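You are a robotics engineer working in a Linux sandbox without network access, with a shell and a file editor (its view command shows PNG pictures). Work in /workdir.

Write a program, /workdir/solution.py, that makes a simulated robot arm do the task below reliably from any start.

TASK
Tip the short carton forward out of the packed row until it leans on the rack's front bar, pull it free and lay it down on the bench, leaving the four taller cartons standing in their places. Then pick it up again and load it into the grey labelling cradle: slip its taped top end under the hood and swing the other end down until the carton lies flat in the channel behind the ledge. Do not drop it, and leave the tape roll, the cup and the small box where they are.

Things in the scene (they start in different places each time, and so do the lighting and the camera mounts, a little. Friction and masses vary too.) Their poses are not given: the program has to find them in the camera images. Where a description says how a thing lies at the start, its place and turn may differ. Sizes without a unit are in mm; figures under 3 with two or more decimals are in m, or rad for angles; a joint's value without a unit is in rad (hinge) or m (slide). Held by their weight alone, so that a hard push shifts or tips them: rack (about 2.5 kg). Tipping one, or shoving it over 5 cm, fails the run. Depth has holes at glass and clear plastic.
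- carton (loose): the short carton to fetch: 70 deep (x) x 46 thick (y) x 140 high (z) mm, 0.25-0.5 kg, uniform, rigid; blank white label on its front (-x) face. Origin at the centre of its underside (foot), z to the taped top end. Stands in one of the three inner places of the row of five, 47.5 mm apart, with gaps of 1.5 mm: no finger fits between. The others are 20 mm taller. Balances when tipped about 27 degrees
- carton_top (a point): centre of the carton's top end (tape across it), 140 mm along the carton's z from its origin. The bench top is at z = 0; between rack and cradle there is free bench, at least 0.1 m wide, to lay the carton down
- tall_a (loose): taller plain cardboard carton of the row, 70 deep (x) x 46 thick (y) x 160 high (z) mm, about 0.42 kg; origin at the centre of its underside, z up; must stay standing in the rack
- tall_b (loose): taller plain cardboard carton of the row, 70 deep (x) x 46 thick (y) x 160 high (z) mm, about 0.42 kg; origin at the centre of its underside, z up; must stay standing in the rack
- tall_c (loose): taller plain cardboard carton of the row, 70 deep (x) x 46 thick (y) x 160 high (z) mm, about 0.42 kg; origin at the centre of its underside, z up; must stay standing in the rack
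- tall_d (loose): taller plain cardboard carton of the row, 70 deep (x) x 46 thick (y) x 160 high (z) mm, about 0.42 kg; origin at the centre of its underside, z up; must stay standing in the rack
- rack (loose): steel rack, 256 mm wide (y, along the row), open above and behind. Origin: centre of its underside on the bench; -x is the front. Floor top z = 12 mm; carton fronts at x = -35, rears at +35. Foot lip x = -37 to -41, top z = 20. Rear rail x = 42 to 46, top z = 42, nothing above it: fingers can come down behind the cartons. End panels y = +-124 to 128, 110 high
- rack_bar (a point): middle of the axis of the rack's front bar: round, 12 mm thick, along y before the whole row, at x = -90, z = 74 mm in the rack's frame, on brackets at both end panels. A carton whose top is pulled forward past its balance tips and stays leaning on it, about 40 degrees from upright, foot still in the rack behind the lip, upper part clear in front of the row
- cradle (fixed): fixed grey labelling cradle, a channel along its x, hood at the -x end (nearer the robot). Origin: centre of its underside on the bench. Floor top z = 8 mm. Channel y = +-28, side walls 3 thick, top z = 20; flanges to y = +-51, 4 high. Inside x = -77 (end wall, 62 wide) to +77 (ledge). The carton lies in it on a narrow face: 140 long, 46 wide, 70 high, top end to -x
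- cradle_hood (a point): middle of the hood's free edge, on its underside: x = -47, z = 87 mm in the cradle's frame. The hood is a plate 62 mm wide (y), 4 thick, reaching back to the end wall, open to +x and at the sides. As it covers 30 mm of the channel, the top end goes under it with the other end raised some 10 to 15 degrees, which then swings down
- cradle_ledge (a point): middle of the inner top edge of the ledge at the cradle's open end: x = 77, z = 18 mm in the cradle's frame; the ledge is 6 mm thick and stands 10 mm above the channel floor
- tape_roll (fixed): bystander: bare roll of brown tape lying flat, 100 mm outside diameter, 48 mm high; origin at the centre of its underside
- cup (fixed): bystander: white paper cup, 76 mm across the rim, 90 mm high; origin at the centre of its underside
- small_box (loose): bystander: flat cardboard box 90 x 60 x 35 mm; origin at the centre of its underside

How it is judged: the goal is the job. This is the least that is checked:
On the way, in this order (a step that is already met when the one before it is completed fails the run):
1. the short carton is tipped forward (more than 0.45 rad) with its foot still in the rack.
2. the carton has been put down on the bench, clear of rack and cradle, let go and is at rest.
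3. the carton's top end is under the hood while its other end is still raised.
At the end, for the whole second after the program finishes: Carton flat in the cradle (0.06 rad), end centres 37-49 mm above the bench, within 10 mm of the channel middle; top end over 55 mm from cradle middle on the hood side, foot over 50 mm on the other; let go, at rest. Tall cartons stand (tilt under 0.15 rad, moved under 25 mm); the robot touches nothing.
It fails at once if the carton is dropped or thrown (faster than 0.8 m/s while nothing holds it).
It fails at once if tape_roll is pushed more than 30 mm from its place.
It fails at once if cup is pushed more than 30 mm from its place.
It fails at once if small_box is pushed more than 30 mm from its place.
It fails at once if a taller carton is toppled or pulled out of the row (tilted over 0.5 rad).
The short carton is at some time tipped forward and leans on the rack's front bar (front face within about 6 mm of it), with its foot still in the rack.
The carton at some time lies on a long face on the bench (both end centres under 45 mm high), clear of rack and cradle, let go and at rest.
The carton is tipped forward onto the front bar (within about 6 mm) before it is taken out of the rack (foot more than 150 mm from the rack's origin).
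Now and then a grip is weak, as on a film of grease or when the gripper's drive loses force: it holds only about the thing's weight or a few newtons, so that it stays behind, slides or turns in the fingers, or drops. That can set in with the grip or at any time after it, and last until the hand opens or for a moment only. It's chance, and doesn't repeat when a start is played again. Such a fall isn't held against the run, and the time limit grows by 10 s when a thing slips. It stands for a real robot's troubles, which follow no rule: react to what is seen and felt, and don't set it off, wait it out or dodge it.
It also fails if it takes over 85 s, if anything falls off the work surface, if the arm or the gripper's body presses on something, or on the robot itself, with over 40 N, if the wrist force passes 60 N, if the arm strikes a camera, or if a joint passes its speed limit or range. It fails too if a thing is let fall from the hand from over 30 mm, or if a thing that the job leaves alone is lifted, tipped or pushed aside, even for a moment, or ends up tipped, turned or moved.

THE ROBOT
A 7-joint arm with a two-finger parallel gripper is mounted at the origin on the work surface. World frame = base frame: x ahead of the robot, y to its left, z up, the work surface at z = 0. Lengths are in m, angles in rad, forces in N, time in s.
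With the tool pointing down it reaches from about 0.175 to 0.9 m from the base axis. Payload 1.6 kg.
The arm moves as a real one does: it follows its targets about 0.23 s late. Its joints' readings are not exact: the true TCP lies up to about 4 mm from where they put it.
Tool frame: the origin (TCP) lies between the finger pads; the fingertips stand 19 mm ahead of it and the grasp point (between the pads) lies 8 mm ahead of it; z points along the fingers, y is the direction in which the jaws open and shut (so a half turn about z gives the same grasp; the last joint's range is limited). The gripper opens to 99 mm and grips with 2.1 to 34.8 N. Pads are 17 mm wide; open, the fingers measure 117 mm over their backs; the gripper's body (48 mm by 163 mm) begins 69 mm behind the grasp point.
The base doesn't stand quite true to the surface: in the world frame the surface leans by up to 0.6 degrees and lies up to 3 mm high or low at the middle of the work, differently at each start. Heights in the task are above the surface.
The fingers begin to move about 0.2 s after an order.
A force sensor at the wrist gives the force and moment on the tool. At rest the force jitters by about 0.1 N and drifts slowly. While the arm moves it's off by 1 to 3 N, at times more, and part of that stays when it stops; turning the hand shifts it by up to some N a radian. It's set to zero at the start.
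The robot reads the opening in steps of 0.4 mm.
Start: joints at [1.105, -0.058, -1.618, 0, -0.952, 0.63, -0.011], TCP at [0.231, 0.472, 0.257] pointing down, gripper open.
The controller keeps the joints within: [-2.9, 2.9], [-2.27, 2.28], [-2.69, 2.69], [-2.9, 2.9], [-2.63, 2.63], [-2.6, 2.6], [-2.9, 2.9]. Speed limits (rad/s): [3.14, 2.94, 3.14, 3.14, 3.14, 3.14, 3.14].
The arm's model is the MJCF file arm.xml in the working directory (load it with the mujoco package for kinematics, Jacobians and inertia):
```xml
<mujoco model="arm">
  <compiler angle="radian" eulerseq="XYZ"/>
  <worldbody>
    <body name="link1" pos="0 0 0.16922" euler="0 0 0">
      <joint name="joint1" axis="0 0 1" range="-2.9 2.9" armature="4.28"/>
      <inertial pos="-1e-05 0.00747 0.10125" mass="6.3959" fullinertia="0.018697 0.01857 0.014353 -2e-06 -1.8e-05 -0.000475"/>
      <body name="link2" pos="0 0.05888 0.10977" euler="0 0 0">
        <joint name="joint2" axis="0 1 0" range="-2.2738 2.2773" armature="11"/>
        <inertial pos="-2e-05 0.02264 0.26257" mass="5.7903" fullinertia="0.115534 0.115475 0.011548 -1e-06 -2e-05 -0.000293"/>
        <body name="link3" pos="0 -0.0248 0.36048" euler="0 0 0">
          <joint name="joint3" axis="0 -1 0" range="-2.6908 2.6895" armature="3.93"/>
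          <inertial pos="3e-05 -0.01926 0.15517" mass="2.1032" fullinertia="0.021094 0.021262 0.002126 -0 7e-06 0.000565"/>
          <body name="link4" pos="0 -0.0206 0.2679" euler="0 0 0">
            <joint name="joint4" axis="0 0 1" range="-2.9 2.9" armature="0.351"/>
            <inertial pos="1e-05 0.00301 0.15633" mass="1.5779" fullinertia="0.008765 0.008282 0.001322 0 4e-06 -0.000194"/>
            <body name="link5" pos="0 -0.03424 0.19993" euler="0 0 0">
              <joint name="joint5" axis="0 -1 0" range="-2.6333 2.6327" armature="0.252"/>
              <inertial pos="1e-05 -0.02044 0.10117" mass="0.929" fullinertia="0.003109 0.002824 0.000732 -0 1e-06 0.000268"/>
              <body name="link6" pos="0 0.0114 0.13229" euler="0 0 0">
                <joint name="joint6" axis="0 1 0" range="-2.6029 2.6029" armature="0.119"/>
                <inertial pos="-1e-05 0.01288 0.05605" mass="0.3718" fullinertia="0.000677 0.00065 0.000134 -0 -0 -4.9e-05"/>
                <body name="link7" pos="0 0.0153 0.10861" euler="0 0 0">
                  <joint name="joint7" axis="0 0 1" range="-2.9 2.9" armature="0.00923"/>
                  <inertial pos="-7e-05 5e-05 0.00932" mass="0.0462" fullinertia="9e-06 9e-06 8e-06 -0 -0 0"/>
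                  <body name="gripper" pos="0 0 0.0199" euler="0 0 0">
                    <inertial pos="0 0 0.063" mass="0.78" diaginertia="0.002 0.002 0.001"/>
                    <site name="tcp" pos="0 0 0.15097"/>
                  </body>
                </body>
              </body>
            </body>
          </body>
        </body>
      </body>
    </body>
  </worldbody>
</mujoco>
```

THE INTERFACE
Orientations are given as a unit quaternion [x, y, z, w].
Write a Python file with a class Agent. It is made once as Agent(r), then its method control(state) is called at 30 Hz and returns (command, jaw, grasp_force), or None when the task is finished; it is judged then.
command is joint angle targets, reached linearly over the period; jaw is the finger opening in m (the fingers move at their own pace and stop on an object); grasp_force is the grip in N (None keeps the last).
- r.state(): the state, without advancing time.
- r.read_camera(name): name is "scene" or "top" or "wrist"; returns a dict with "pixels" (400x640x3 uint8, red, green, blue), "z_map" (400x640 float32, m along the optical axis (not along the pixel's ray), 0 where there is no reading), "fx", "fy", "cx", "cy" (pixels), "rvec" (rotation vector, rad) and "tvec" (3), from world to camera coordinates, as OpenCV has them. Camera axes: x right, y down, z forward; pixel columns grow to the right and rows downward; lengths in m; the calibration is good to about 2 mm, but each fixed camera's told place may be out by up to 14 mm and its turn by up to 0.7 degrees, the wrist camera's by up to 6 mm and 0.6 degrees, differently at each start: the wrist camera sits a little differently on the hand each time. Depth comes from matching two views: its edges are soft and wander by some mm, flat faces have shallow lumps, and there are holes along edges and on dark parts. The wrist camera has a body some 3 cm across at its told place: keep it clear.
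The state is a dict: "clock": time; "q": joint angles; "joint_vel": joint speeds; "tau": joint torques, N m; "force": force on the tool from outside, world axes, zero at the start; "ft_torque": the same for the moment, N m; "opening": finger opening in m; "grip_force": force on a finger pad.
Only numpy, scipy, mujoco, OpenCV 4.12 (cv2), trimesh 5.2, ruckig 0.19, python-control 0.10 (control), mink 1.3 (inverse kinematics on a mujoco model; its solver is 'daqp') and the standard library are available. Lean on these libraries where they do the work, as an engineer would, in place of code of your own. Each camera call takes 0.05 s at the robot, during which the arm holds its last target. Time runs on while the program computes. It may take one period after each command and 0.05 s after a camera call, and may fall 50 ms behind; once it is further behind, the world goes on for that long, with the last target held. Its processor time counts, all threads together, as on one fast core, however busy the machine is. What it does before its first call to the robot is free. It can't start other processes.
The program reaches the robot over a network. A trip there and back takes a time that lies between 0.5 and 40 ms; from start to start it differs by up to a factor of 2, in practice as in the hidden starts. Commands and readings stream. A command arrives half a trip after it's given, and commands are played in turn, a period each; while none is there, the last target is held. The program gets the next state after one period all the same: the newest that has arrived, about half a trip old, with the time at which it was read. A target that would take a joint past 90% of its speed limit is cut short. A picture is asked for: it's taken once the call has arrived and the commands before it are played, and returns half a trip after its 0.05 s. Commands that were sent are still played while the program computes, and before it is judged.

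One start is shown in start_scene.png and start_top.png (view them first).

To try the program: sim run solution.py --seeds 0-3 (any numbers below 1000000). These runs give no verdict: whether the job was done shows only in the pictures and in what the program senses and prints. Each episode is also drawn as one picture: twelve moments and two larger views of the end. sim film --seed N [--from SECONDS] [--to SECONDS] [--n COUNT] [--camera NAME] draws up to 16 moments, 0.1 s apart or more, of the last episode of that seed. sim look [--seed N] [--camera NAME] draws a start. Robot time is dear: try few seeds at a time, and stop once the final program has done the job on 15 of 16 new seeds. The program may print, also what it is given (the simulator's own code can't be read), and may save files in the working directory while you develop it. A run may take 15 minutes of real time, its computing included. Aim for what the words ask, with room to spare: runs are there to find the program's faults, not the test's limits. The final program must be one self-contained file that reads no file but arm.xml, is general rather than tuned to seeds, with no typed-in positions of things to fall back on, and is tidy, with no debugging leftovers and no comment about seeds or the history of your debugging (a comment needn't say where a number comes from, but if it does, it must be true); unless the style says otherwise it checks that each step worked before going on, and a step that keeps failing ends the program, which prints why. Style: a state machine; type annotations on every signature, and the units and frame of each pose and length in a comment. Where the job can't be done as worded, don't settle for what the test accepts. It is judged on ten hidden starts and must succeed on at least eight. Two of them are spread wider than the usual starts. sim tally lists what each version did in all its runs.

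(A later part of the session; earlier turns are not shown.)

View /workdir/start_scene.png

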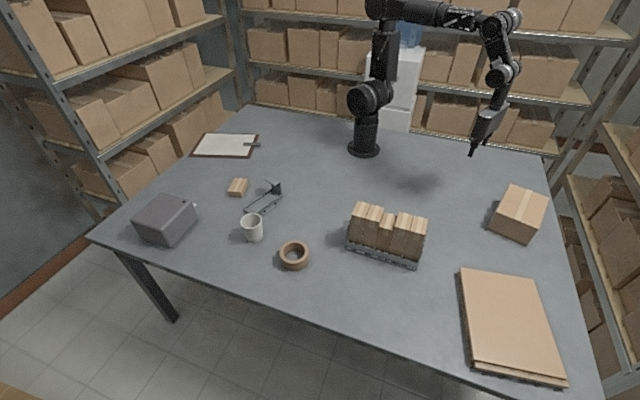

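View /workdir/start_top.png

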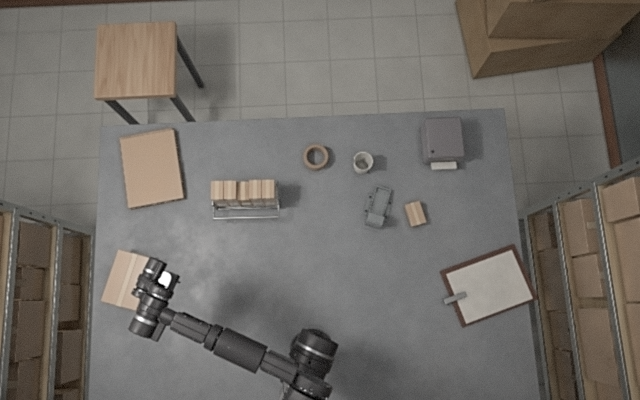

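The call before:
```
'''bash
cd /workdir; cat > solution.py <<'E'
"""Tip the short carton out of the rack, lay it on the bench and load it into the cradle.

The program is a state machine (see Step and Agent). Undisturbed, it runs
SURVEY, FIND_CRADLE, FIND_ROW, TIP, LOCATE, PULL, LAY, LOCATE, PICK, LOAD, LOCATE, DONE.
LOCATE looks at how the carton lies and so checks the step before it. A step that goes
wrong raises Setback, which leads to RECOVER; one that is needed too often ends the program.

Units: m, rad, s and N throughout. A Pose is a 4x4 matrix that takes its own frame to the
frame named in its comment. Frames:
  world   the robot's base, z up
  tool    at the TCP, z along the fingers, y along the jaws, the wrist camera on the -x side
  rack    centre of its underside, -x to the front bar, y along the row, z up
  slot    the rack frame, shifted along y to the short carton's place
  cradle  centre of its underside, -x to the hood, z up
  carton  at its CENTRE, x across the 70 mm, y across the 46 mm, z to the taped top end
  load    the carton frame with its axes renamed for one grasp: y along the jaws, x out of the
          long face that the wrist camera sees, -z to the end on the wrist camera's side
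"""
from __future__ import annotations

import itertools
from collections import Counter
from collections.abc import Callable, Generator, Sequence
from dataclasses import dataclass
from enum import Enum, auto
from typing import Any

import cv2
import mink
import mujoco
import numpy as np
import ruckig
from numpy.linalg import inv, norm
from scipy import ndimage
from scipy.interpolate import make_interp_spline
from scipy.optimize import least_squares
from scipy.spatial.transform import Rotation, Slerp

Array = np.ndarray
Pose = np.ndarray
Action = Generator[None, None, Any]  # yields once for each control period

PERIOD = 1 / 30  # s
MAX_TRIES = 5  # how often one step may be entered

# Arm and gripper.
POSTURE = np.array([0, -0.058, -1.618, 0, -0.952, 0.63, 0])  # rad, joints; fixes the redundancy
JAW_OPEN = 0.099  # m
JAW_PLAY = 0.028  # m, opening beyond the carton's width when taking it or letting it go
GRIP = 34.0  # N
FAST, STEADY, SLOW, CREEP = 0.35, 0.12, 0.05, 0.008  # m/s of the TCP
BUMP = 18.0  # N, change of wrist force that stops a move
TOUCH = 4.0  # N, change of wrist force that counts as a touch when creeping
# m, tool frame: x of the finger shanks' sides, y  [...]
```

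        things = points[(points[:, 2] > noise) & (points[:, 2] < 0.2)]
        np.maximum.at(self.heights, self.cells(things), things[:, 2])
        self.bench[self.cells(points[abs(points[:, 2]) < noise])] = True

    def headroom(self, points: Array, margin: float) -> Array:
        """Height (m) of points (m, world) over the highest thing within margin (m) sideways."""
        grown = ndimage.maximum_filter(self.heights, 2 * round(margin / self.CELL) + 1)
        return points[..., 2] - grown[self.cells(points)]

    def room(self) -> Array:
        """For each cell, the distance (m) to the nearest one that isn't bare bench."""
        bare = ndimage.binary_closing(self.bench, iterations=3) & (self.heights == 0)
        return ndimage.distance_transform_edt(bare) * self.CELL


# ---------------------------------------------------------------- motion

class Arm:
    """Kinematics, and the moves that produce joint and jaw targets."""

    def __init__(self) -> None:
        self.model = mujoco.MjModel.from_xml_path("arm.xml")
        self.config = mink.Configuration(self.model)
        self.tool_task = mink.FrameTask("tcp", "site", position_cost=30.0, orientation_cost=10.0)
        self.posture_task = mink.PostureTask(self.model, [0, 0.01, 0.01, 0.01, 0.03, 0.03, 0])
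        self.posture_task.set_target(POSTURE)
        self.limits = [mink.ConfigurationLimit(self.model, min_distance_from_limits=0.08)]
        self.state: dict[str, Any] = {}  # the newest readings
        self.target = POSTURE  # rad, joints
        self.jaw = JAW_OPEN  # m, ordered opening
        self.held_width = 0.0  # m, between the fingers while they hold the carton, else 0

    def forward(self, joints: Array) -> Pose:
        """Tool pose (world) at these joint angles (rad)."""
        self.config.update(joints)
        return self.config.get_transform_frame_to_world("tcp", "site").as_matrix()

    def inverse(self, tool: Pose, start: Array, rounds: int) -> Array:
        """Joint angles (rad) for a tool pose (world), searched from start (rad)."""
        self.config.update(start)
        self.tool_task.set_target(mink.SE3.from_matrix(tool))
        for _ in range(rounds):
            step = mink.solve_ik(self.config, [self.tool_task, self.posture_task], 1.0, "daqp",
                                 damping=3e-3, limits=self.limits)
            self.config.integrate_inplace(step, 1.0)
        return self.config.q

    def ordered(self) -> Pose:
        """Tool pose (world) of the present target."""
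        return self.forward(self.target)

    def actual(self) -> Pose:
        """Tool pose (world) by the joints' readings."""
        return self.forward(self.state["q"])

    def can_reach(self, tool: Pose) -> bool:
        """Whether a tool pose (world) leaves the joints some range and the wrist off the base."""
        joints = POSTURE + np.eye(7)[0] * bearing(tool[:3, 3])
        for waypoint in between(self.forward(joints), tool, 6):
            joints = self.inverse(waypoint, joints, 3)
        shift, turn = gap(self.forward(joints), tool)
        wrist = min(norm(self.config.data.body(link).xpos[:2]) for link in ("link5", "link6"))
        spare = (self.model.jnt_range[:, 1] - abs(joints)).min()
        return shift < 0.001 and turn < 0.01 and wrist > 0.22 and spare > 0.18 and joints[2] < -0.4

    def wait(self, seconds: float) -> Action:
        for _ in range(round(seconds / PERIOD)):
            yield

    def settle(self) -> Action:
        """Wait until the arm has caught up with its target."""
        yield from self.wait(0.1)
        for _ in range(round(0.7 / PERIOD)):
            if abs(self.state["joint_vel"]).max() < 0.008:
                return
            yield

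    def glide(self, goals: Sequence[Pose], speed: float) -> Action:
        """Lead the target in straight lines through tool poses (world) at speed (m/s)."""
        joints, lengths, here = [self.target], [0.0], self.ordered()
        for goal in goals:
            shift, turn = gap(here, goal)
            length = max(shift, 0.25 * turn, 1e-4)  # m; a turn counts by the wrist's way
            count = int(np.ceil(length / 0.01))
            for waypoint in between(here, goal, count):
                joints.append(self.inverse(waypoint, joints[-1], 3))
                swing = abs(joints[-1] - joints[-2]).max()  # rad, to be done at under 1.8 rad/s
                lengths.append(lengths[-1] + max(length / count, speed * swing / 1.8))
            shift, turn = gap(self.forward(joints[-1]), goal)
            if shift > 0.002 or turn > 0.02:
                raise Setback("a pose is out of the arm's reach")
            here = goal
        path = make_interp_spline(lengths, joints, k=1)
        timing, profile = ruckig.InputParameter(1), ruckig.Trajectory(1)
        timing.current_position, timing.target_position = [0.0], [lengths[-1]]
        timing.max_velocity, timing.max_acceleration, timing.max_jerk = [speed], [0.9], [7.0]
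        ruckig.Ruckig(1).calculate(timing, profile)
        for time in np.arange(PERIOD, profile.duration + PERIOD, PERIOD):
            self.target = path(profile.at_time(min(time, profile.duration))[0][0])
            yield

    def halt(self) -> None:
        """Take back the part of the target that the arm hasn't followed yet."""
        self.target = np.array(self.state["q"])

    def move(self, goals: Sequence[Pose], speed: float, settle: bool = True) -> Action:
        """Move through tool poses (world) at speed (m/s), watching for bumps and a lost carton."""
        before = np.array(self.state["force"])
        for _ in itertools.chain(self.glide(goals, speed), self.settle() if settle else ()):
            yield
            force = self.state["force"]
            if norm(force - before) > BUMP and norm(force) > norm(before):
                self.halt()
                raise Setback("the hand met resistance")
            if self.state["opening"] < self.held_width - 0.008:
                raise Setback("the carton slipped out of the fingers")

    def touch_down(self, depth: float, force: float = TOUCH, speed: float = CREEP) -> Action:
        """Sink at speed (m/s) by at most depth (m); return whether this force (N) was met."""
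        readings = []
        for _ in range(3):
            readings.append(self.state["force"][2])
            yield
        sinking = self.glide([pose(z=-depth) @ self.ordered()], speed)
        for _ in itertools.chain(sinking, self.wait(0.25)):
            yield
            if self.state["force"][2] - np.mean(readings) > force:
                self.halt()
                return True
        return False

    def set_jaw(self, opening: float) -> Action:
        """Order an opening (m) and wait until the empty fingers are there."""
        self.jaw, self.held_width = opening, 0.0
        for _ in range(round(1.5 / PERIOD)):
            if abs(self.state["opening"] - opening) < 0.003:
                return
            yield

    def grip(self, width: float) -> Action:
        """Close the fingers and check that they press on something of this width (m)."""
        self.jaw = 0.0
        for _ in range(round(1.2 / PERIOD)):
            yield
            if self.state["grip_force"] > 0.85 * GRIP and abs(self.state["opening"] - width) < 0.004:
                self.held_width = width
                yield from self.wait(0.1)
                return
        yield from self.set_jaw(min(width + JAW_PLAY, JAW_OPEN))
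        raise Setback("the fingers didn't get a firm hold")


# ---------------------------------------------------------------- the job

@dataclass
class Hold:
    """How the hand holds the carton."""

    half: Array  # m, half sizes, load frame
    naming: Pose  # the load frame in the carton frame
    load: Pose  # the load frame in the tool frame
    origin: Pose | None  # tool pose (world) at the grip, until the carton is clear of that place


class Agent:
    """The state machine. Each step is a generator that returns the step to follow it."""

    def __init__(self, r: Any) -> None:
        self.robot = r
        self.arm = Arm()
        self.map = HeightMap()
        self.mount = np.eye(4)  # wrist camera, tool frame
        self.hoods: list[Array] = []  # m, world, places where the hood may be
        self.cradle = np.eye(4)  # world
        self.rack = np.eye(4)  # world
        self.slot = np.eye(4)  # world
        self.talls = np.zeros((0, 6))  # m, rack frame, boxes of the taller cartons
        self.carton = np.eye(4)  # world, where it was last known to be
        self.hold: Hold | None = None
        self.lost = False  # the carton may have moved since it was last known
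        self.laid = False  # it has been laid on the bench
        self.tucked = False  # its top end was seen under the hood with the foot raised
        self.program = self.run()

    def control(self, state: dict[str, Any]) -> tuple[Array, float, float] | None:
        """Joint targets (rad), finger opening (m) and grip (N), or None at the end."""
        self.arm.state = state
        try:
            next(self.program)
        except StopIteration:
            return None
        return self.arm.target, self.arm.jaw, GRIP

    def run(self) -> Action:
        steps: dict[Step, Callable[[], Action]] = {
            Step.SURVEY: self.survey, Step.FIND_CRADLE: self.find_cradle,
            Step.FIND_ROW: self.find_row, Step.TIP: self.tip, Step.LOCATE: self.locate,
            Step.PULL: self.pull, Step.LAY: self.lay, Step.PICK: self.pick, Step.LOAD: self.load,
            Step.RECOVER: self.recover}
        self.arm.halt()
        step, tries, trouble = Step.SURVEY, Counter(), "none"
        try:
            while step is not Step.DONE:
                tries[step] += 1
                if tries[step] > MAX_TRIES * (3 if step in (Step.LOCATE, Step.RECOVER) else 1):
                    raise GiveUp(f"{step.name} keeps failing (last setback: {trouble})")
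                self.say(step.name)
                try:
                    step = yield from steps[step]()
                except Setback as setback:
                    trouble = str(setback)
                    self.say(f"setback in {step.name}: {trouble}")
                    yield from self.arm.settle()
                    if step not in (Step.SURVEY, Step.FIND_CRADLE, Step.FIND_ROW):
                        step = Step.RECOVER
            self.say("done: the carton lies in the cradle")
        except GiveUp as reason:
            self.say(f"giving up: {reason}")

    def say(self, text: str) -> None:
        print(f"{self.arm.state['clock']:5.1f} s  {text}")

    # ------------------------------------------------------------ skills the steps share

    def look(self) -> Shot:
        """A wrist shot (world) in which the hand's own pixels aren't solid."""
        tool = self.arm.actual()
        shot = Shot(self.robot.read_camera("wrist"), tool @ self.mount)
        local = apply(inv(tool), shot.points)
        shot.solid &= (local[..., 2] > 0.03) | (abs(local[..., 0]) > 0.035)
        return shot

    def check_hold(self) -> bool:
        """Measure anew how the carton sits in the hand; return whether it has stayed put."""
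        load = see_load(Shot(self.robot.read_camera("wrist"), self.mount), self.hold.half)
        if load is None:
            raise Setback("the wrist camera doesn't show the carton in the hand")
        shift, turn = gap(load, self.hold.load)
        self.hold.load = load
        if shift > 0.005 or turn > 0.06:
            self.say(f"the carton moved in the fingers by {shift * 1000:.0f} mm, {turn:.2f} rad")
            return False
        return True

    def take(self, naming: Pose) -> Action:
        """Grip the carton; naming is the load frame in the carton frame."""
        half = abs(naming[:3, :3].T) @ HALF
        yield from self.arm.grip(2 * half[1])
        tool = self.arm.ordered()
        self.hold = Hold(half, naming, inv(tool) @ self.carton @ naming, tool)

    def held_pose(self) -> Pose:
        """Pose (world) of the load frame by the joints' readings."""
        return self.arm.actual() @ self.hold.load

    def tool_for(self, load: Pose) -> Pose:
        """The tool pose (world) that puts the load at this pose (world)."""
        return load @ inv(self.hold.load)

    def let_go(self) -> Action:
        """Open the fingers and draw them back from the carton."""
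        self.carton = self.held_pose() @ inv(self.hold.naming)
        opening = min(2 * self.hold.half[1] + JAW_PLAY, JAW_OPEN)
        self.hold = None
        yield from self.arm.set_jaw(opening)
        away = pose(z=0.03) @ self.arm.ordered() @ pose(z=-0.04)
        yield from self.arm.move([away], FAST, settle=False)

    def travel(self, goal: Pose, settle: bool = True) -> Action:
        """Go to a tool pose (world), as high as hand and load need to pass over what is mapped."""
        here = self.arm.ordered()
        route = [here, goal]
        if abs(heading(goal) - heading(here)) > 2.5:  # turn by way of the last joint's middle
            middle = (here[:3, 3] + goal[:3, 3]) / 2
            route.insert(1, pose(*middle, yaw=(heading(goal) + heading(here)) / 2) @ DOWN)
        body = hand_points(self.arm.held_width or JAW_OPEN)
        if self.hold:
            body = np.vstack([body, apply(self.hold.load, lattice(box_of(self.hold.half), 0.024))])
        tools = [t for a, b in itertools.pairwise(route) for t in between(a, b, 25)]
        spare = self.map.headroom(np.array([apply(t, body) for t in tools]), 0.02).min(1) - 0.025
        cruise = max((t[2, 3] - s for t, s in zip(tools, spare) if s < 0), default=0.0)
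        route = [pose(z=max(cruise - t[2, 3], 0)) @ t for t in route]
        if cruise > here[2, 3] + 0.005:
            yield from self.arm.move(route[:1], FAST, settle=False)
        sinks = cruise > goal[2, 3]
        yield from self.arm.move(route[1:], FAST, settle=settle and not sinks)
        if sinks:
            yield from self.arm.move([goal], STEADY, settle)

    # ------------------------------------------------------------ steps

    def survey(self) -> Action:
        """Calibrate the wrist camera on the fingers and map the bench with the fixed cameras."""
        raw = self.robot.read_camera("wrist")
        told = inv(self.arm.actual()) @ told_pose(raw)
        error = finger_mark(Shot(raw, told)) - FINGER_MARK  # m, tool frame
        if norm(error) > 0.014:
            raise Setback("the fingers aren't where the wrist camera should see them")
        self.mount = pose(*-error) @ told
        for name in ("scene", "top"):
            raw = self.robot.read_camera(name)
            shot = Shot(raw, told_pose(raw))
            points = apply(inv(find_bench(shot, 0.01)), shot.points)
            self.map.add(points[shot.solid], 0.025)
        self.rack = rough_row(points, shot.solid)
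        self.hoods = rough_hoods(points, shot.depth > 0, self.rack)
        yield
        return Step.FIND_CRADLE

    def find_cradle(self) -> Action:
        """Find the cradle with the wrist camera, then measure it from close above."""
        if not self.hoods:
            raise GiveUp("nothing on the bench looks like the cradle")
        hood = self.hoods[0]
        yield from self.travel(pose(*hood[:2], yaw=bearing(hood)) @ pose(0.05, 0, 0.23) @ DOWN)
        shot = self.look()
        cradle = see_cradle(shot, hood)
        if cradle is None:
            self.hoods.append(self.hoods.pop(0))
            raise Setback("what looked like the hood isn't the cradle")
        self.map.add(apply(inv(find_bench(shot, 0.002)), shot.points[shot.solid][::3]), 0.01)
        yield from self.travel(cradle @ pose(-0.025, -0.01, 0.155) @ DOWN)
        cradle = see_cradle(self.look(), apply(cradle, HOOD_MIDDLE))
        if cradle is None:
            raise Setback("the cradle doesn't look as described")
        self.cradle = cradle
        self.map.replace(cradle, CRADLE_BOXES)
        return Step.FIND_ROW

    def find_row(self) -> Action:
        """Measure the row from above and behind, and find the short carton's place in it."""
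        yield from self.travel(self.rack @ pose(0.04, -0.01, 0.29) @ DOWN)
        self.rack, place = see_row(self.look(), self.rack)
        self.slot = self.rack @ pose(y=place * PITCH)
        self.talls = row_boxes([i for i in range(-2, 3) if i != place], TALL_TOP)
        self.carton = self.slot @ pose(z=RACK_FLOOR + HALF[2])
        self.map.replace(self.rack, np.vstack([RACK_BOXES, self.talls]))
        return Step.TIP

    def tip(self) -> Action:
        """Come down behind the carton with shut fingers and push its top past the balance."""
        def pushing(tilt: float) -> Pose:
            """Tool pose (world), fingertips 15 mm down the rear face of the carton at tilt (rad)."""
            hinge = pose(-HALF[0], 0, RACK_FLOOR, pitch=-tilt)  # slot frame
            x, _, z = apply(hinge, np.array([2 * HALF[0], 0, 2 * HALF[2] - 0.015]))
            return self.slot @ pose(x + 0.0085, 0, z + 0.019) @ DOWN

        behind = pushing(0) @ pose(x=-0.014)  # world
        self.arm.jaw = 0.0
        yield from self.travel(behind @ pose(z=-0.065), settle=False)
        yield from self.arm.set_jaw(0.0)
        yield from self.arm.move([behind], STEADY)
        arc = [pushing(tilt) for tilt in np.radians(np.arange(0, 37, 3))]
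        yield from self.arm.move(arc, SLOW)
        yield from self.arm.move([arc[-1] @ pose(z=-0.045)], FAST, settle=False)
        self.carton = (self.slot @ pose(-HALF[0], 0, RACK_FLOOR, pitch=-np.radians(40))
                       @ pose(HALF[0], 0, HALF[2]))
        return Step.LOCATE

    def loose_pixels(self, shot: Shot, radius: float) -> Array:
        """Mask of what stands within radius (m) of the carton's last place and isn't modelled."""
        mask = (shot.solid & (shot.points[..., 2] > self.cradle[2, 3] + 0.024)
                & (norm(shot.points[..., :2] - self.carton[:2, 3], axis=2) < radius))
        talls = self.talls + [-0.008, 0.008, 0, 0, 0, 0.006]
        for place, boxes, margin in ((self.rack, talls, 0.003), (self.rack, RACK_BOXES, 0.005),
                                     (self.cradle, CRADLE_BOXES[-2:], 0.005)):
            mask[mask] = distance(apply(inv(place), shot.points[mask]), boxes) > margin
        return mask

    def locate(self) -> Action:
        """Find the carton with the wrist camera and choose the step that its pose calls for."""
        centre = self.carton[:3, 3]
        top = apply(self.carton, corners(HALF))[:, 2].max()
        close = pose(*centre[:2], top + 0.09, heading(self.arm.ordered())) @ pose(-0.03, -0.01)
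        wide = [pose(*centre[:2], 0.29, bearing(centre)) @ pose(x, y)
                for x, y in ((-0.02, 0), (-0.1, 0.08), (0.08, -0.08))]
        for view in wide if self.lost else [close] + wide:  # world
            self.arm.jaw = JAW_OPEN
            yield from self.travel(view @ DOWN)
            shot = self.look()
            carton = see_carton(shot, self.loose_pixels(shot, 0.13 if view is close else 0.35))
            if carton is not None:
                break
        else:
            raise GiveUp("the carton is nowhere to be seen")
        agreement = carton[:3, 2] @ self.carton[:3, 2]
        if self.lost or self.unsure or abs(agreement) < 0.9:
            vote = tape_vote(shot, carton)
            self.unsure = abs(vote) < 0.05
            agreement = agreement if self.unsure else vote
        self.carton = carton if agreement > 0 else carton @ pose(roll=np.pi)
        self.lost = False
        return self.choose() if view is close else Step.LOCATE

    def choose(self) -> Step:
        """The step that suits the way the carton lies."""
        in_slot, in_cradle = inv(self.slot) @ self.carton, inv(self.cradle) @ self.carton
        x, y, z = in_slot[:3, 3]
        if BAR[0] - 0.02 < x < 0.04 and abs(y) < 0.03 and z > 0.06 and abs(in_slot[1, 1]) > 0.9:
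            if in_slot[2, 2] > np.cos(0.4) and x > -0.03:
                return Step.TIP
            off_bar = distance(apply(inv(in_slot), BAR[None]), box_of(HALF))[0] - BAR_RADIUS
            return Step.TIP if off_bar > 0.005 and x > -0.045 else Step.PULL
        seated = ((abs(in_cradle[:3, 3] - [0, 0, CRADLE_FLOOR + HALF[0]]) < [0.012, 0.008, 0.004]).all()
                  and in_cradle[0, 2] < -0.99 and abs(in_cradle[2, 2]) < 0.04)
        return Step.DONE if seated and self.tucked else Step.PICK

    def pull(self) -> Action:
        """Grip the leaning carton's sides in front of the row and draw it out over the bar."""
        naming = pose(yaw=0 if self.carton[:3, 1] @ self.slot[:3, 1] > 0 else np.pi)
        load = inv(self.slot) @ self.carton @ naming  # slot frame, as are the lengths (m) below
        outline = apply(load, corners(HALF))
        x = min(-0.06, load[0, 3])
        z = max(outline[:, 2].max() - 0.042, 0.119 if x > -0.066 else 0.105)
        askew = heading(load) if abs(heading(load)) > 0.05 else 0.0
        grasp = pose(x, load[1, 3], z, askew) @ DOWN
        self.arm.jaw = 2 * HALF[1] + JAW_PLAY
        yield from self.arm.move([self.slot @ pose(z=0.075) @ grasp], FAST, settle=False)
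        yield from self.arm.move([self.slot @ grasp], STEADY)
        yield from self.take(naming)
        slope = np.tan(np.clip(np.arccos(abs(load[2, 2])) - 0.04, 0, 0.7))
        rise = BAR[2] + 0.04 - outline[:, 2].min()
        out = max(outline[:, 0].max() + HALF[0] + 0.03, rise * slope)
        eased, lifted, free = (self.slot @ pose(-dx, 0, dz) @ grasp for dx, dz in (
            (0.012 * slope, 0.016), (rise * slope, rise + 0.004), (out, rise + 0.01)))
        yield from self.arm.move([eased], SLOW)
        if not self.check_hold():
            raise Setback("the carton didn't come along")
        yield from self.arm.move([lifted, free], STEADY)
        self.hold.origin = None
        shot = self.look()
        for box in self.talls:
            upper_front = box + [0.012, -0.04, 0.012, -0.012, TALL_TOP - 0.03, -0.012]
            if shot.seen_through(apply(self.rack, lattice(upper_front[None], 0.006))) > 0.5:
                raise GiveUp("a taller carton has left its place")
        return Step.LAY

    def resting_place(self, attitude: Pose) -> Pose:
        """A load pose (world) on free bench; attitude is the load's pose on a bench at the origin."""
        tool = self.tool_for(attitude)
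        hand = apply(tool, hand_points(JAW_OPEN))
        footprint = apply(attitude, lattice(box_of(self.hold.half), 0.036))
        room, here = self.map.room(), self.arm.ordered()
        spots = lattice(np.array([[0.15, 0.7, -0.5, 0.5, 0, 0]]), 0.02)  # m, world
        spots = spots[(abs(norm(spots, axis=1) - 0.5) < 0.18) & (room[self.map.cells(spots)] > 0.045)]
        spots[:, 2] = (self.rack[2, 3] + self.cradle[2, 3]) / 2
        way = norm(spots - here[:3, 3], axis=1) + norm(spots - self.cradle[:3, 3], axis=1)
        reversed_ends = attitude[2, 0] > 0.5 and self.hold.naming[2, 2] < 0
        options = []
        for yaw in np.radians(np.arange(-105, 106, 15)):
            under = spots[:, None] + apply(pose(yaw=yaw), footprint)
            clear = room[self.map.cells(under)].min(1)
            above = self.map.headroom(spots[:, None] + apply(pose(yaw=yaw), hand), 0.025)
            wrist = norm((spots + apply(pose(yaw=yaw) @ tool, np.array([0, 0, -0.28])))[:, :2], axis=1)
            usable = ((clear > 0.022) & (wrist > 0.27)
                      & (above > np.minimum(hand[:, 2] + spots[0, 2] - 0.001, 0.02)).all(1)
                      & (norm(under[..., :2] - self.rack[:2, 3], axis=2).min(1) > 0.16))
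            next_yaw = yaw - np.copysign(np.pi, yaw) if reversed_ends else yaw
            turning = abs(yaw - heading(here)) + (1 + 4 * reversed_ends) * abs(next_yaw - heading(self.cradle))
            cost = way + 0.12 * turning + 10 * np.maximum(0.07 - clear, 0)
            options += [(c, *spot, yaw) for c, spot in zip(cost[usable], spots[usable])]
        for _, *place in sorted(options)[:300:3]:
            if self.arm.can_reach(pose(*place) @ tool):
                return pose(*place) @ attitude
        raise GiveUp("there is no free bench within reach to put the carton on")

    def lay(self) -> Action:
        """Lay the carton on a narrow face on free bench, or stand it up if the grip can't do that."""
        self.check_hold()
        half = self.hold.half
        lying = half[1] < half[0] and self.tool_for(LYING)[2, 2] < -np.cos(np.radians(62))
        rest = self.resting_place(pose(z=half[0]) @ LYING if lying else pose(z=half[2]))  # world
        tool = self.tool_for(rest)
        dangle = norm(apply(self.hold.load, corners(half)), axis=1).max()  # m, from the TCP
        yield from self.travel(pose(z=max(dangle + 0.015 - tool[2, 3], 0.03)) @ tool)
        steady = self.check_hold()
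        if gap(self.held_pose(), rest)[1] < 0.2:
            yield from self.arm.move([pose(z=0.007) @ self.tool_for(rest)], STEADY)
            steady = self.check_hold()
        load = self.held_pose()
        bench = apply(rest, corners(half))[:, 2].min()  # m, world z
        height = apply(load, corners(half))[:, 2].min() - bench  # m
        if height > 0.012:
            yield from self.arm.move([pose(z=0.008 - height) @ self.arm.ordered()], STEADY)
        upward = abs(load[2, :3]).argmax()  # the load's axis that will end up vertical
        depth = self.held_pose()[2, 3] - bench - half[upward] + 0.008  # m
        square = abs(load[2, upward]) > np.cos(0.06)
        landed = yield from self.arm.touch_down(depth, *(() if square else (2.5 * TOUCH, 2 * CREEP)))
        if steady and not landed and self.check_hold():
            raise Setback("the bench wasn't felt under the carton")
        self.laid |= upward == 0
        self.lost = not square
        yield from self.let_go()
        return Step.LOCATE

    def grasps(self) -> list[tuple[Pose, Pose]]:
        """Grasps of the loose carton, best first: load frame (carton frame) and tool pose (world).

        On a narrow face it's taken from above. Otherwise it's taken slantwise near one end, so
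        that a quarter turn stands it up from a wide face or lays it down from an end.
        """
        upward = abs(self.carton[2, :3]).argmax()
        options = []
        for quarter, flip in itertools.product(range(4), (0, np.pi)):
            naming = pose(yaw=quarter * np.pi / 2, roll=flip)
            load = self.carton @ naming
            if quarter % 2 != (upward == 1) or load[2, 2 if upward == 2 else 0] < 0:
                continue
            if upward == 0:  # x, z (m, load frame) of the TCP, and its angle (deg) from the z axis
                grips = [(0.015, 0, 90), (0.028, 0, 90), (0.02, -0.015, 90), (0.02, 0.02, 90),
                         (0.02, 0.03, 60), (0.02, -0.015, 115)]
            else:
                grips = [(0.01, 0.033, 42), (0.01, 0.045, 55), (0.012, 0.045, 32)]
            turn = abs(heading(pose(yaw=-bearing(load[:3, 3])) @ load))
            for rank, (x, z, slant) in enumerate(grips):
                cost = rank + 0.3 * turn + (3.5 if upward == 0 and flip else 0)
                options.append((cost, naming, load @ pose(x, 0, z, pitch=np.radians(slant)) @ DOWN))
        return [option[1:] for option in sorted(options, key=lambda option: option[0])]

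    def nose(self, load: Pose) -> float | None:
        """x (m, cradle frame) of the foremost edge of a load (world) low in the channel, or None."""
        local = inv(self.cradle) @ load
        outline = apply(local, corners(HALF))
        inside = (abs(local[1, 3]) < 0.02 and abs(local[0, 3]) < 0.07 and abs(local[0, 2]) > 0.9
                  and outline[:, 2].min() < 0.018)
        return outline[:, 0].min() if inside else None

    def pick(self) -> Action:
        """Grip the loose carton and lift it a little."""
        for naming, grasp in self.grasps():
            opening = min(2 * abs(naming[:3, 1]) @ HALF + JAW_PLAY, JAW_OPEN)
            above = pose(z=0.04) @ grasp @ pose(z=-0.04)  # world
            swept = np.array([apply(t, hand_points(opening)) for t in between(above, grasp, 4)])
            if self.map.headroom(swept, 0.005).min() > 0.003 and self.arm.can_reach(grasp):
                break
        else:
            raise GiveUp("the carton lies where the hand can't take it")
        self.arm.jaw = opening
        yield from self.travel(above, settle=gap(above, self.arm.ordered())[1] > 0.2)
        yield from self.arm.move([grasp], STEADY)
        yield from self.take(naming)
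        self.tucked = False
        nose = self.nose(self.held_pose())
        if nose is not None and nose < NOSE_OUT:
            way_out = [in_channel(x, CRADLE_FLOOR + 0.003, LOAD_TILT)
                       for x in (max(nose, NOSE_IN), NOSE_OUT)]  # cradle frame
            yield from self.arm.move([self.tool_for(self.cradle @ p) for p in way_out], SLOW)
        else:
            yield from self.arm.move([pose(z=0.02) @ grasp], STEADY)
        if not self.check_hold():
            raise Setback("the carton didn't come along")
        self.hold.origin = None
        ready = abs(naming[1, 1]) > 0.5 and naming[2, 2] > 0 and self.hold.load[2, 0] < -0.95
        return Step.LOAD if ready and self.laid else Step.LAY

    def load(self) -> Action:
        """Lower the top end into the channel, slide it under the hood and swing the foot down."""
        def tool(nose: float, low: float, tilt: float = LOAD_TILT) -> Pose:
            """Tool pose (world) for the load pose that in_channel makes of these (m, m, rad)."""
            return self.tool_for(self.cradle @ in_channel(nose, low, tilt))

        if self.nose(self.held_pose()) is None:
            yield from self.travel(tool(NOSE_OUT + 0.02, 0.05))
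            self.check_hold()
            if self.hold.load[2, 0] > -0.9 or norm(self.hold.load[:3, 3]) > 0.04:
                raise Setback("the carton sits too badly in the hand to be loaded")
            yield from self.arm.move([tool(NOSE_OUT, 0.028)], STEADY, settle=False)
            yield from self.arm.move([tool(NOSE_OUT, CRADLE_FLOOR + 0.005)], SLOW)
        landed = yield from self.arm.touch_down(0.011)
        steady = self.check_hold()
        floor = apply(inv(self.cradle) @ self.arm.ordered() @ self.hold.load,
                      corners(HALF))[:, 2].min()  # m, cradle frame, as felt
        if not (landed and steady) or abs(floor - CRADLE_FLOOR) > 0.006:
            raise Setback("the top end didn't come to rest on the channel's floor")
        low = floor + 0.0025
        yield from self.arm.move([tool(NOSE_OUT - 0.003, low), tool(NOSE_IN, low)], SLOW)
        self.check_hold()
        load = inv(self.cradle) @ self.held_pose()
        if -load[2, 2] < np.sin(np.radians(9)) or apply(load, HALF * [0, 0, 1])[0] > HOOD_EDGE - 0.012:
            raise Setback("the top end isn't under the hood with the foot raised")
        self.tucked = True
        swing = [tool(NOSE_IN, low, tilt) for tilt in np.linspace(LOAD_TILT, 0, 6)]
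        yield from self.arm.move(swing, SLOW)
        yield from self.arm.touch_down(0.006)
        yield from self.let_go()
        return Step.LOCATE

    def recover(self) -> Action:
        """Free the hand without letting the carton fall, so that the carton can be looked at anew."""
        if self.hold is None:
            yield from self.arm.move([pose(z=0.06) @ self.arm.ordered()], STEADY)
            return Step.LOCATE
        if self.arm.state["opening"] < self.arm.held_width - 0.008:
            self.lost = True
        elif self.nose(self.held_pose()) is not None:
            yield from self.arm.touch_down(0.012)
        elif self.hold.origin is not None:
            before = self.arm.state["force"][2]
            for _ in self.arm.glide([self.hold.origin], 3 * CREEP):
                yield
                if self.arm.state["force"][2] - before > 2 * TOUCH:
                    self.arm.halt()
                    break
        else:
            yield from self.arm.move([pose(z=0.03) @ self.arm.ordered()], STEADY)
            return Step.LAY
        yield from self.let_go()
        return Step.LOCATE
E
python - <<'E'
s=open('solution.py').read()
s=s.replace('''    def headroom(self''','''    def replace(self, place: Pose, boxes: Array) -> None:
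        """Put boxes (m) at a measured pose (world) in place of their blur from the fixed cameras."""
        points = apply(place, lattice(boxes, 0.004))
        covered = np.zeros(self.heights.shape, bool)
        covered[self.cells(points)] = True
        self.heights[ndimage.binary_dilation(covered, iterations=6)] = 0
        np.maximum.at(self.heights, self.cells(points), points[:, 2])

    def headroom(self''')
s=s.replace('''        self.laid = False  #''','''        self.unsure = False  # since then its tape hasn't been seen, so its ends may be mixed up
        self.laid = False  #''')
s=s.replace('''        if not self.hoods:
            raise GiveUp("nothing on the bench looks like the cradle")
''','')
open('solution.py','w').write(s)
E
cat > dev/tail.py <<'E'

# ---- dev instrumentation
import pickle
np.set_printoptions(precision=1,suppress=True,linewidth=200)
def fmt(T): return f"{T[:3,3]*1000} ypr{Rotation.from_matrix(T[:3,:3]).as_euler('ZYX',degrees=True)}"
Base=Agent
class Rec:
    def __init__(s,r,a): s.r=r;s.a=a;s.pics=[]
    def read_camera(s,n):
        c=s.r.read_camera(n);s.pics.append((n,c,s.a.arm.state));return c
class Agent(Base):
    def __init__(s,r):
        super().__init__(r);s.robot=Rec(r,s);s.log=[];s.pk=0;s.cur='';s.t0=0;s.n=Counter()
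    def say(s,t):
        if t.isupper(): s.cur=t;s.t0=s.arm.state['clock'];s.n[t]+=1;t+=f'   (peak before {s.pk:.1f} N)';s.pk=0
        super().say(t)
    def check_hold(s):
        o=s.hold.load;r=super().check_hold();print('        hold',fmt(inv(o)@s.hold.load),'grip %.1f'%s.arm.state['grip_force'],s.arm.state['force'], 'low %.1f'%(1000*apply(inv(s.cradle)@s.held_pose(),corners(s.hold.half))[:,2].min()));return r
    def choose(s):
        r=super().choose();ref=s.slot if r in(Step.TIP,Step.PULL) else s.cradle;L=inv(ref)@s.carton
        print('        carton',L[:3,3]*1000,'z',L[:3,2]*100,'x',L[:3,0]*100,'tape %.2f'%tape_vote(s.last,s.carton),'world',s.carton[:3,3]*1000);return r
    def look(s):
        s.last=super().look();return s.last
    def tamper(s,o,st): return o
    def control(s,st):
        s.pk=max(s.pk,norm(st['force']))
        try: o=super().control(st)
        except Exception:
            import traceback;print(traceback.format_exc());o=None
        s.log.append((st,s.arm.target,s.cur))
        if o is None:
            k=int(abs(s.robot.pics[2][1]['tvec'][0])*1e7)%100000
            print('key',k,'mount',s.mount[:3,3]*1000,'rack',fmt(s.rack),'cradle',fmt(s.cradle))
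            pickle.dump(dict(pics=s.robot.pics,log=s.log,mount=s.mount,rack=s.rack,slot=s.slot,talls=s.talls,cradle=s.cradle,carton=s.carton,H=s.map.heights,B=s.map.bench),open(f'data/r_{k}.pkl','wb'))
            return None
        return s.tamper(o,st)
E
cat solution.py dev/tail.py > dev/dbg.py; sim run dev/dbg.py --seeds 5-6
```

```text
seed 5: ran (42.93 s, 0.33 s of it while the program computed)
  peaks (forces smoothed over 0.04 s; joint_speed as a share of its limit): {'wrist_N': 8.29, 'joint_speed': 0.57}
  printed:
      0.0 s  SURVEY   (peak before 0.0 N)
      0.2 s  FIND_CRADLE   (peak before 0.2 N)
      4.4 s  FIND_ROW   (peak before 3.2 N)
      6.9 s  TIP   (peak before 3.3 N)
     12.2 s  LOCATE   (peak before 3.0 N)
            carton [-49.    0.   88.7] z [-64.8   0.   76.2] x [76.2 -0.1 64.8] tape 0.13 world [532.  176.3  88. ]
     13.1 s  PULL   (peak before 2.0 N)
            hold [-0.7 -0.   1.7] ypr[0.  0.3 0. ] grip 34.0 [ 0.4 -0.1 -4.3] low 30.3
     18.0 s  LAY   (peak before 5.5 N)
            hold [0.  0.  0.1] ypr[ 0. -0.  0.] grip 34.0 [ 0.8  0.  -4.1] low 125.1
            hold [-0.1  0.   0.2] ypr[0.  0.2 0. ] grip 34.0 [ 0.4  0.  -4.2] low 83.2
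            hold [ 0.   0.  -0.2] ypr[ 0. -0.  0.] grip 34.0 [-0.3  0.1 -4.5] low 7.3
     24.7 s  LOCATE   (peak before 5.9 N)
            carton [-164.   180.    35.8] z [-90.   43.5   0.2] x [  0.2  -0.1 100. ] tape 0.07 world [368.9  76.4  34. ]
     26.5 s  PICK   (peak before 1.9 N)
            hold [-0.2  0.   0.7] ypr[ 0.  -0.1 -0. ] grip 34.0 [ 0.2 -0.7 -4.1] low 20.0
     29.7 s  LOAD   (peak before 5.3 N)
            hold [-0.  0.  0.] ypr[0. 0. 0.] grip 34.0 [ 0.3 -0.1 -4.4] low 51.1
            hold [0.  0.  0.1] ypr[0.  0.8 0. ] grip 34.0 [ 0.  -0.2  0.2] low 7.7
            hold [0. 0. 0.] ypr[ 0.  -0.5  0. ] grip 34.0 [ 0.3 -0.1 -4.1] low 9.8
     40.6 s  LOCATE   (peak before 8.7 N)
            carton [-2.3 -0.8 42.9] z [-100.     0.7    0.2] x [  0.2  -0.2 100. ] tape 0.00 world [ 464.6 -146.5   39.8]
     41.6 s  done: the carton lies in the cradle
    key 76935 mount [ -66.8   12.5 -134.1] rack [578.7 226.3  -0.5] ypr[2.6 0.  0.2] cradle [ 466.9 -146.3   -3.2] ypr[-18.6   0.2   0.2]
seed 6: stopped at 105.01 s: out of time (105.01 s, 0.68 s of it while the program computed)
  peaks (forces smoothed over 0.04 s; joint_speed as a share of its limit): {'wrist_N': 22.58, 'joint_speed': 0.56}
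  printed:
      0.0 s  SURVEY   (peak before 0.0 N)
      0.2 s  FIND_CRADLE   (peak before 0.2 N)
      4.8 s  FIND_ROW   (peak before 3.6 N)
      7.4 s  TIP   (peak before 3.1 N)
     12.6 s  LOCATE   (peak before 2.6 N)
            carton [-49.6   0.1  88.6] z [-64.8   1.   76.2] x [76.2  0.  64.8] tape 0.06 world [615.2  26.4  89.6]
     13.6 s  PULL   (peak before 2.1 N)
     16.9 s  the carton moved in the fingers by 17 mm, 0.01 rad
            hold [ -3.7   0.2 -16.7] ypr[-0.  -0.1  0.6] grip 25.3 [ 0.9 -0.4 -2. ] low 13.8
     16.9 s  setback in PULL: the carton didn't come along
     17.0 s  RECOVER   (peak before 3.2 N)
     19.1 s  LOCATE   (peak before 2.9 N)
            carton [-49.1  -0.1  88.3] z [-65.1  -0.7  75.9] x [75.9  0.1 65.1] tape 0.12 world [615.6  26.3  89.2]
     20.4 s  PULL   (peak before 1.9 N)
            hold [-0.3  0.   0.8] ypr[-0.   0.3 -0.4] grip 34.0 [ 0.2 -0.2 -4.2] low 28.7
     25.2 s  LAY   (peak before 5.9 N)
            hold [0. 0. 0.] ypr[0. 0. 0.] grip 34.0 [ 0.2  0.1 -4.5] low 123.9
            hold [-0.1  0.   0.8] ypr[0.  0.2 0. ] grip 34.0 [ 0.  -0.3 -4.1] low 81.4
            hold [-0.   0.  -0.3] ypr[0. 0. 0.] grip 34.0 [ 0.2 -0.5 -4. ] low 7.0
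     33.0 s  LOCATE   (peak before 7.6 N)
            carton [  -4.7 -144.    34.7] z [-98.8 -15.2   0.2] x [  0.2  -0.  100. ] tape 0.07 world [ 566.9 -300.8   35.2]
     34.9 s  PICK   (peak before 1.9 N)
            hold [-0.2  0.  -0.6] ypr[-0.  0. -0.] grip 34.0 [ 0.3 -0.4 -4.4] low 19.2
     38.1 s  LOAD   (peak before 5.4 N)
     41.1 s  the carton moved in the fingers by 1 mm, 0.18 rad
            hold [-0.1  0.  -0.6] ypr[  0.  -10.4   0. ] grip 34.0 [-7.8  2.3  3.9] low 41.3
     42.4 s  setback in LOAD: the hand met resistance
     42.5 s  RECOVER   (peak before 21.0 N)
     43.3 s  LAY   (peak before 8.9 N)
     43.3 s  the carton moved in the fingers by 5 mm, 0.29 rad
            hold [ 1.2  0.  -4.8] ypr[  0.  -16.7   0. ] grip 33.9 [ 0.1 -0.6 -4.5] low 38.0
            hold [-0.   0.  -0.1] ypr[ 0.  -0.1  0. ] grip 33.9 [ 0.1 -0.3 -4.7] low 54.5
            hold [ 0.  0. -0.] ypr[0. 0. 0.] grip 33.9 [ 0.3 -0.1 -4.8] low 6.8
     49.9 s  LOCATE   (peak before 6.6 N)
            carton [ -11.4 -143.6   34.7] z [-99.6   9.    0.1] x [  0.1  -0.2 100. ] tape 0.08 world [ 560.4 -299.4   35.3]
     51.6 s  PICK   (peak before 2.1 N)
            hold [-0.2  0.  -0.6] ypr[-0.  0. -0.] grip 34.0 [ 0.1 -0.7 -4.7] low 19.2
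     54.7 s  LOAD   (peak before 5.5 N)
     57.7 s  the carton moved in the fingers by 2 mm, 0.17 rad
            hold [ 1.   0.  -1.8] ypr[  0. -10.   0.] grip 34.0 [-8.8  3.2  4.5] low 42.2
            hold [ 1.3  0.  -1.4] ypr[0.  1.1 0. ] grip 34.0 [ 3.  -0.6  5.3] low 7.9
     61.0 s  setback in LOAD: the top end didn't come to rest on the channel's floor
     61.1 s  RECOVER   (peak before 23.2 N)
     63.3 s  LOCATE   (peak before 16.9 N)
            carton [41.9 -0.2 49.5] z [-99.5  -1.4  -9.6] x [-9.6  0.1 99.5] tape 0.09 world [ 634.8 -165.7   49.5]
     64.3 s  PICK   (peak before 1.7 N)
            hold [-0.4 -0.  -0.3] ypr[-0. -0.  0.] grip 34.0 [ 0.2  0.2 -5. ] low 27.3
     67.5 s  LOAD   (peak before 5.3 N)
     70.0 s  the carton moved in the fingers by 2 mm, 0.18 rad
            hold [ 1.   0.  -1.9] ypr[  0.  -10.1   0. ] grip 34.0 [-9.4  2.9  4.9] low 41.9
     71.3 s  setback in LOAD: the hand met resistance
     71.4 s  RECOVER   (peak before 21.6 N)
     72.2 s  LAY   (peak before 9.1 N)
     72.2 s  the carton moved in the fingers by 5 mm, 0.29 rad
            hold [ 1.6  0.  -4.3] ypr[  0.  -16.9   0. ] grip 33.9 [-0.3  0.  -4.5] low 38.1
            hold [-0.  0. -0.] ypr[ 0.  -0.1  0. ] grip 33.9 [-0.4 -0.2 -4.6] low 54.2
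            hold [-0.  0.  0.] ypr[0. 0. 0.] grip 33.9 [ 0.  -0.1 -4.9] low 6.8
     78.8 s  LOCATE   (peak before 6.3 N)
            carton [ -11.3 -143.5   34.8] z [-99.6   8.9   0.1] x [  0.1   0.  100. ] tape 0.08 world [ 560.5 -299.4   35.3]
     80.5 s  PICK   (peak before 2.0 N)
            hold [-0.3  0.  -0.6] ypr[-0.  0. -0.] grip 34.0 [ 0.5 -0.6 -4.6] low 19.1
     83.7 s  LOAD   (peak before 5.2 N)
     86.7 s  the carton moved in the fingers by 2 mm, 0.17 rad
            hold [ 1.   0.  -1.7] ypr[  0. -10.   0.] grip 34.0 [-9.2  2.8  4.4] low 42.1
     88.1 s  setback in LOAD: the hand met resistance
     88.2 s  RECOVER   (peak before 20.0 N)
     89.0 s  LAY   (peak before 15.2 N)
     89.0 s  the carton moved in the fingers by 4 mm, 0.27 rad
            hold [ 1.4  0.  -4. ] ypr[  0.  -15.4   0. ] grip 33.9 [ 0.  -0.2 -4.7] low 37.3
            hold [-0.1  0.  -0. ] ypr[ 0.  -0.1  0. ] grip 33.9 [ 0.1 -0.1 -4.8] low 54.3
            hold [ 0.   0.  -0.1] ypr[0. 0. 0.] grip 33.9 [ 0.1  0.2 -4.7] low 6.8
     95.5 s  LOCATE   (peak before 6.4 N)
            carton [ -11.3 -143.4   34.8] z [-99.6   9.2   0.2] x [  0.2  -0.1 100. ] tape 0.08 world [ 560.5 -299.3   35.3]
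     97.2 s  PICK   (peak before 2.5 N)
            hold [-0.3  0.  -0.6] ypr[-0. -0. -0.] grip 34.0 [ 0.2 -0.2 -4.6] low 19.1
    100.4 s  LOAD   (peak before 5.5 N)
    103.4 s  the carton moved in the fingers by 2 mm, 0.17 rad
            hold [ 1.1  0.  -1.8] ypr[ 0.  -9.9  0. ] grip 34.0 [-9.   3.1  4.6] low 42.2
seed 5 drawn, picture: /workdir/pics/film_11_5.png
seed 6 drawn, picture: /workdir/pics/film_11_6.png
2 run
```

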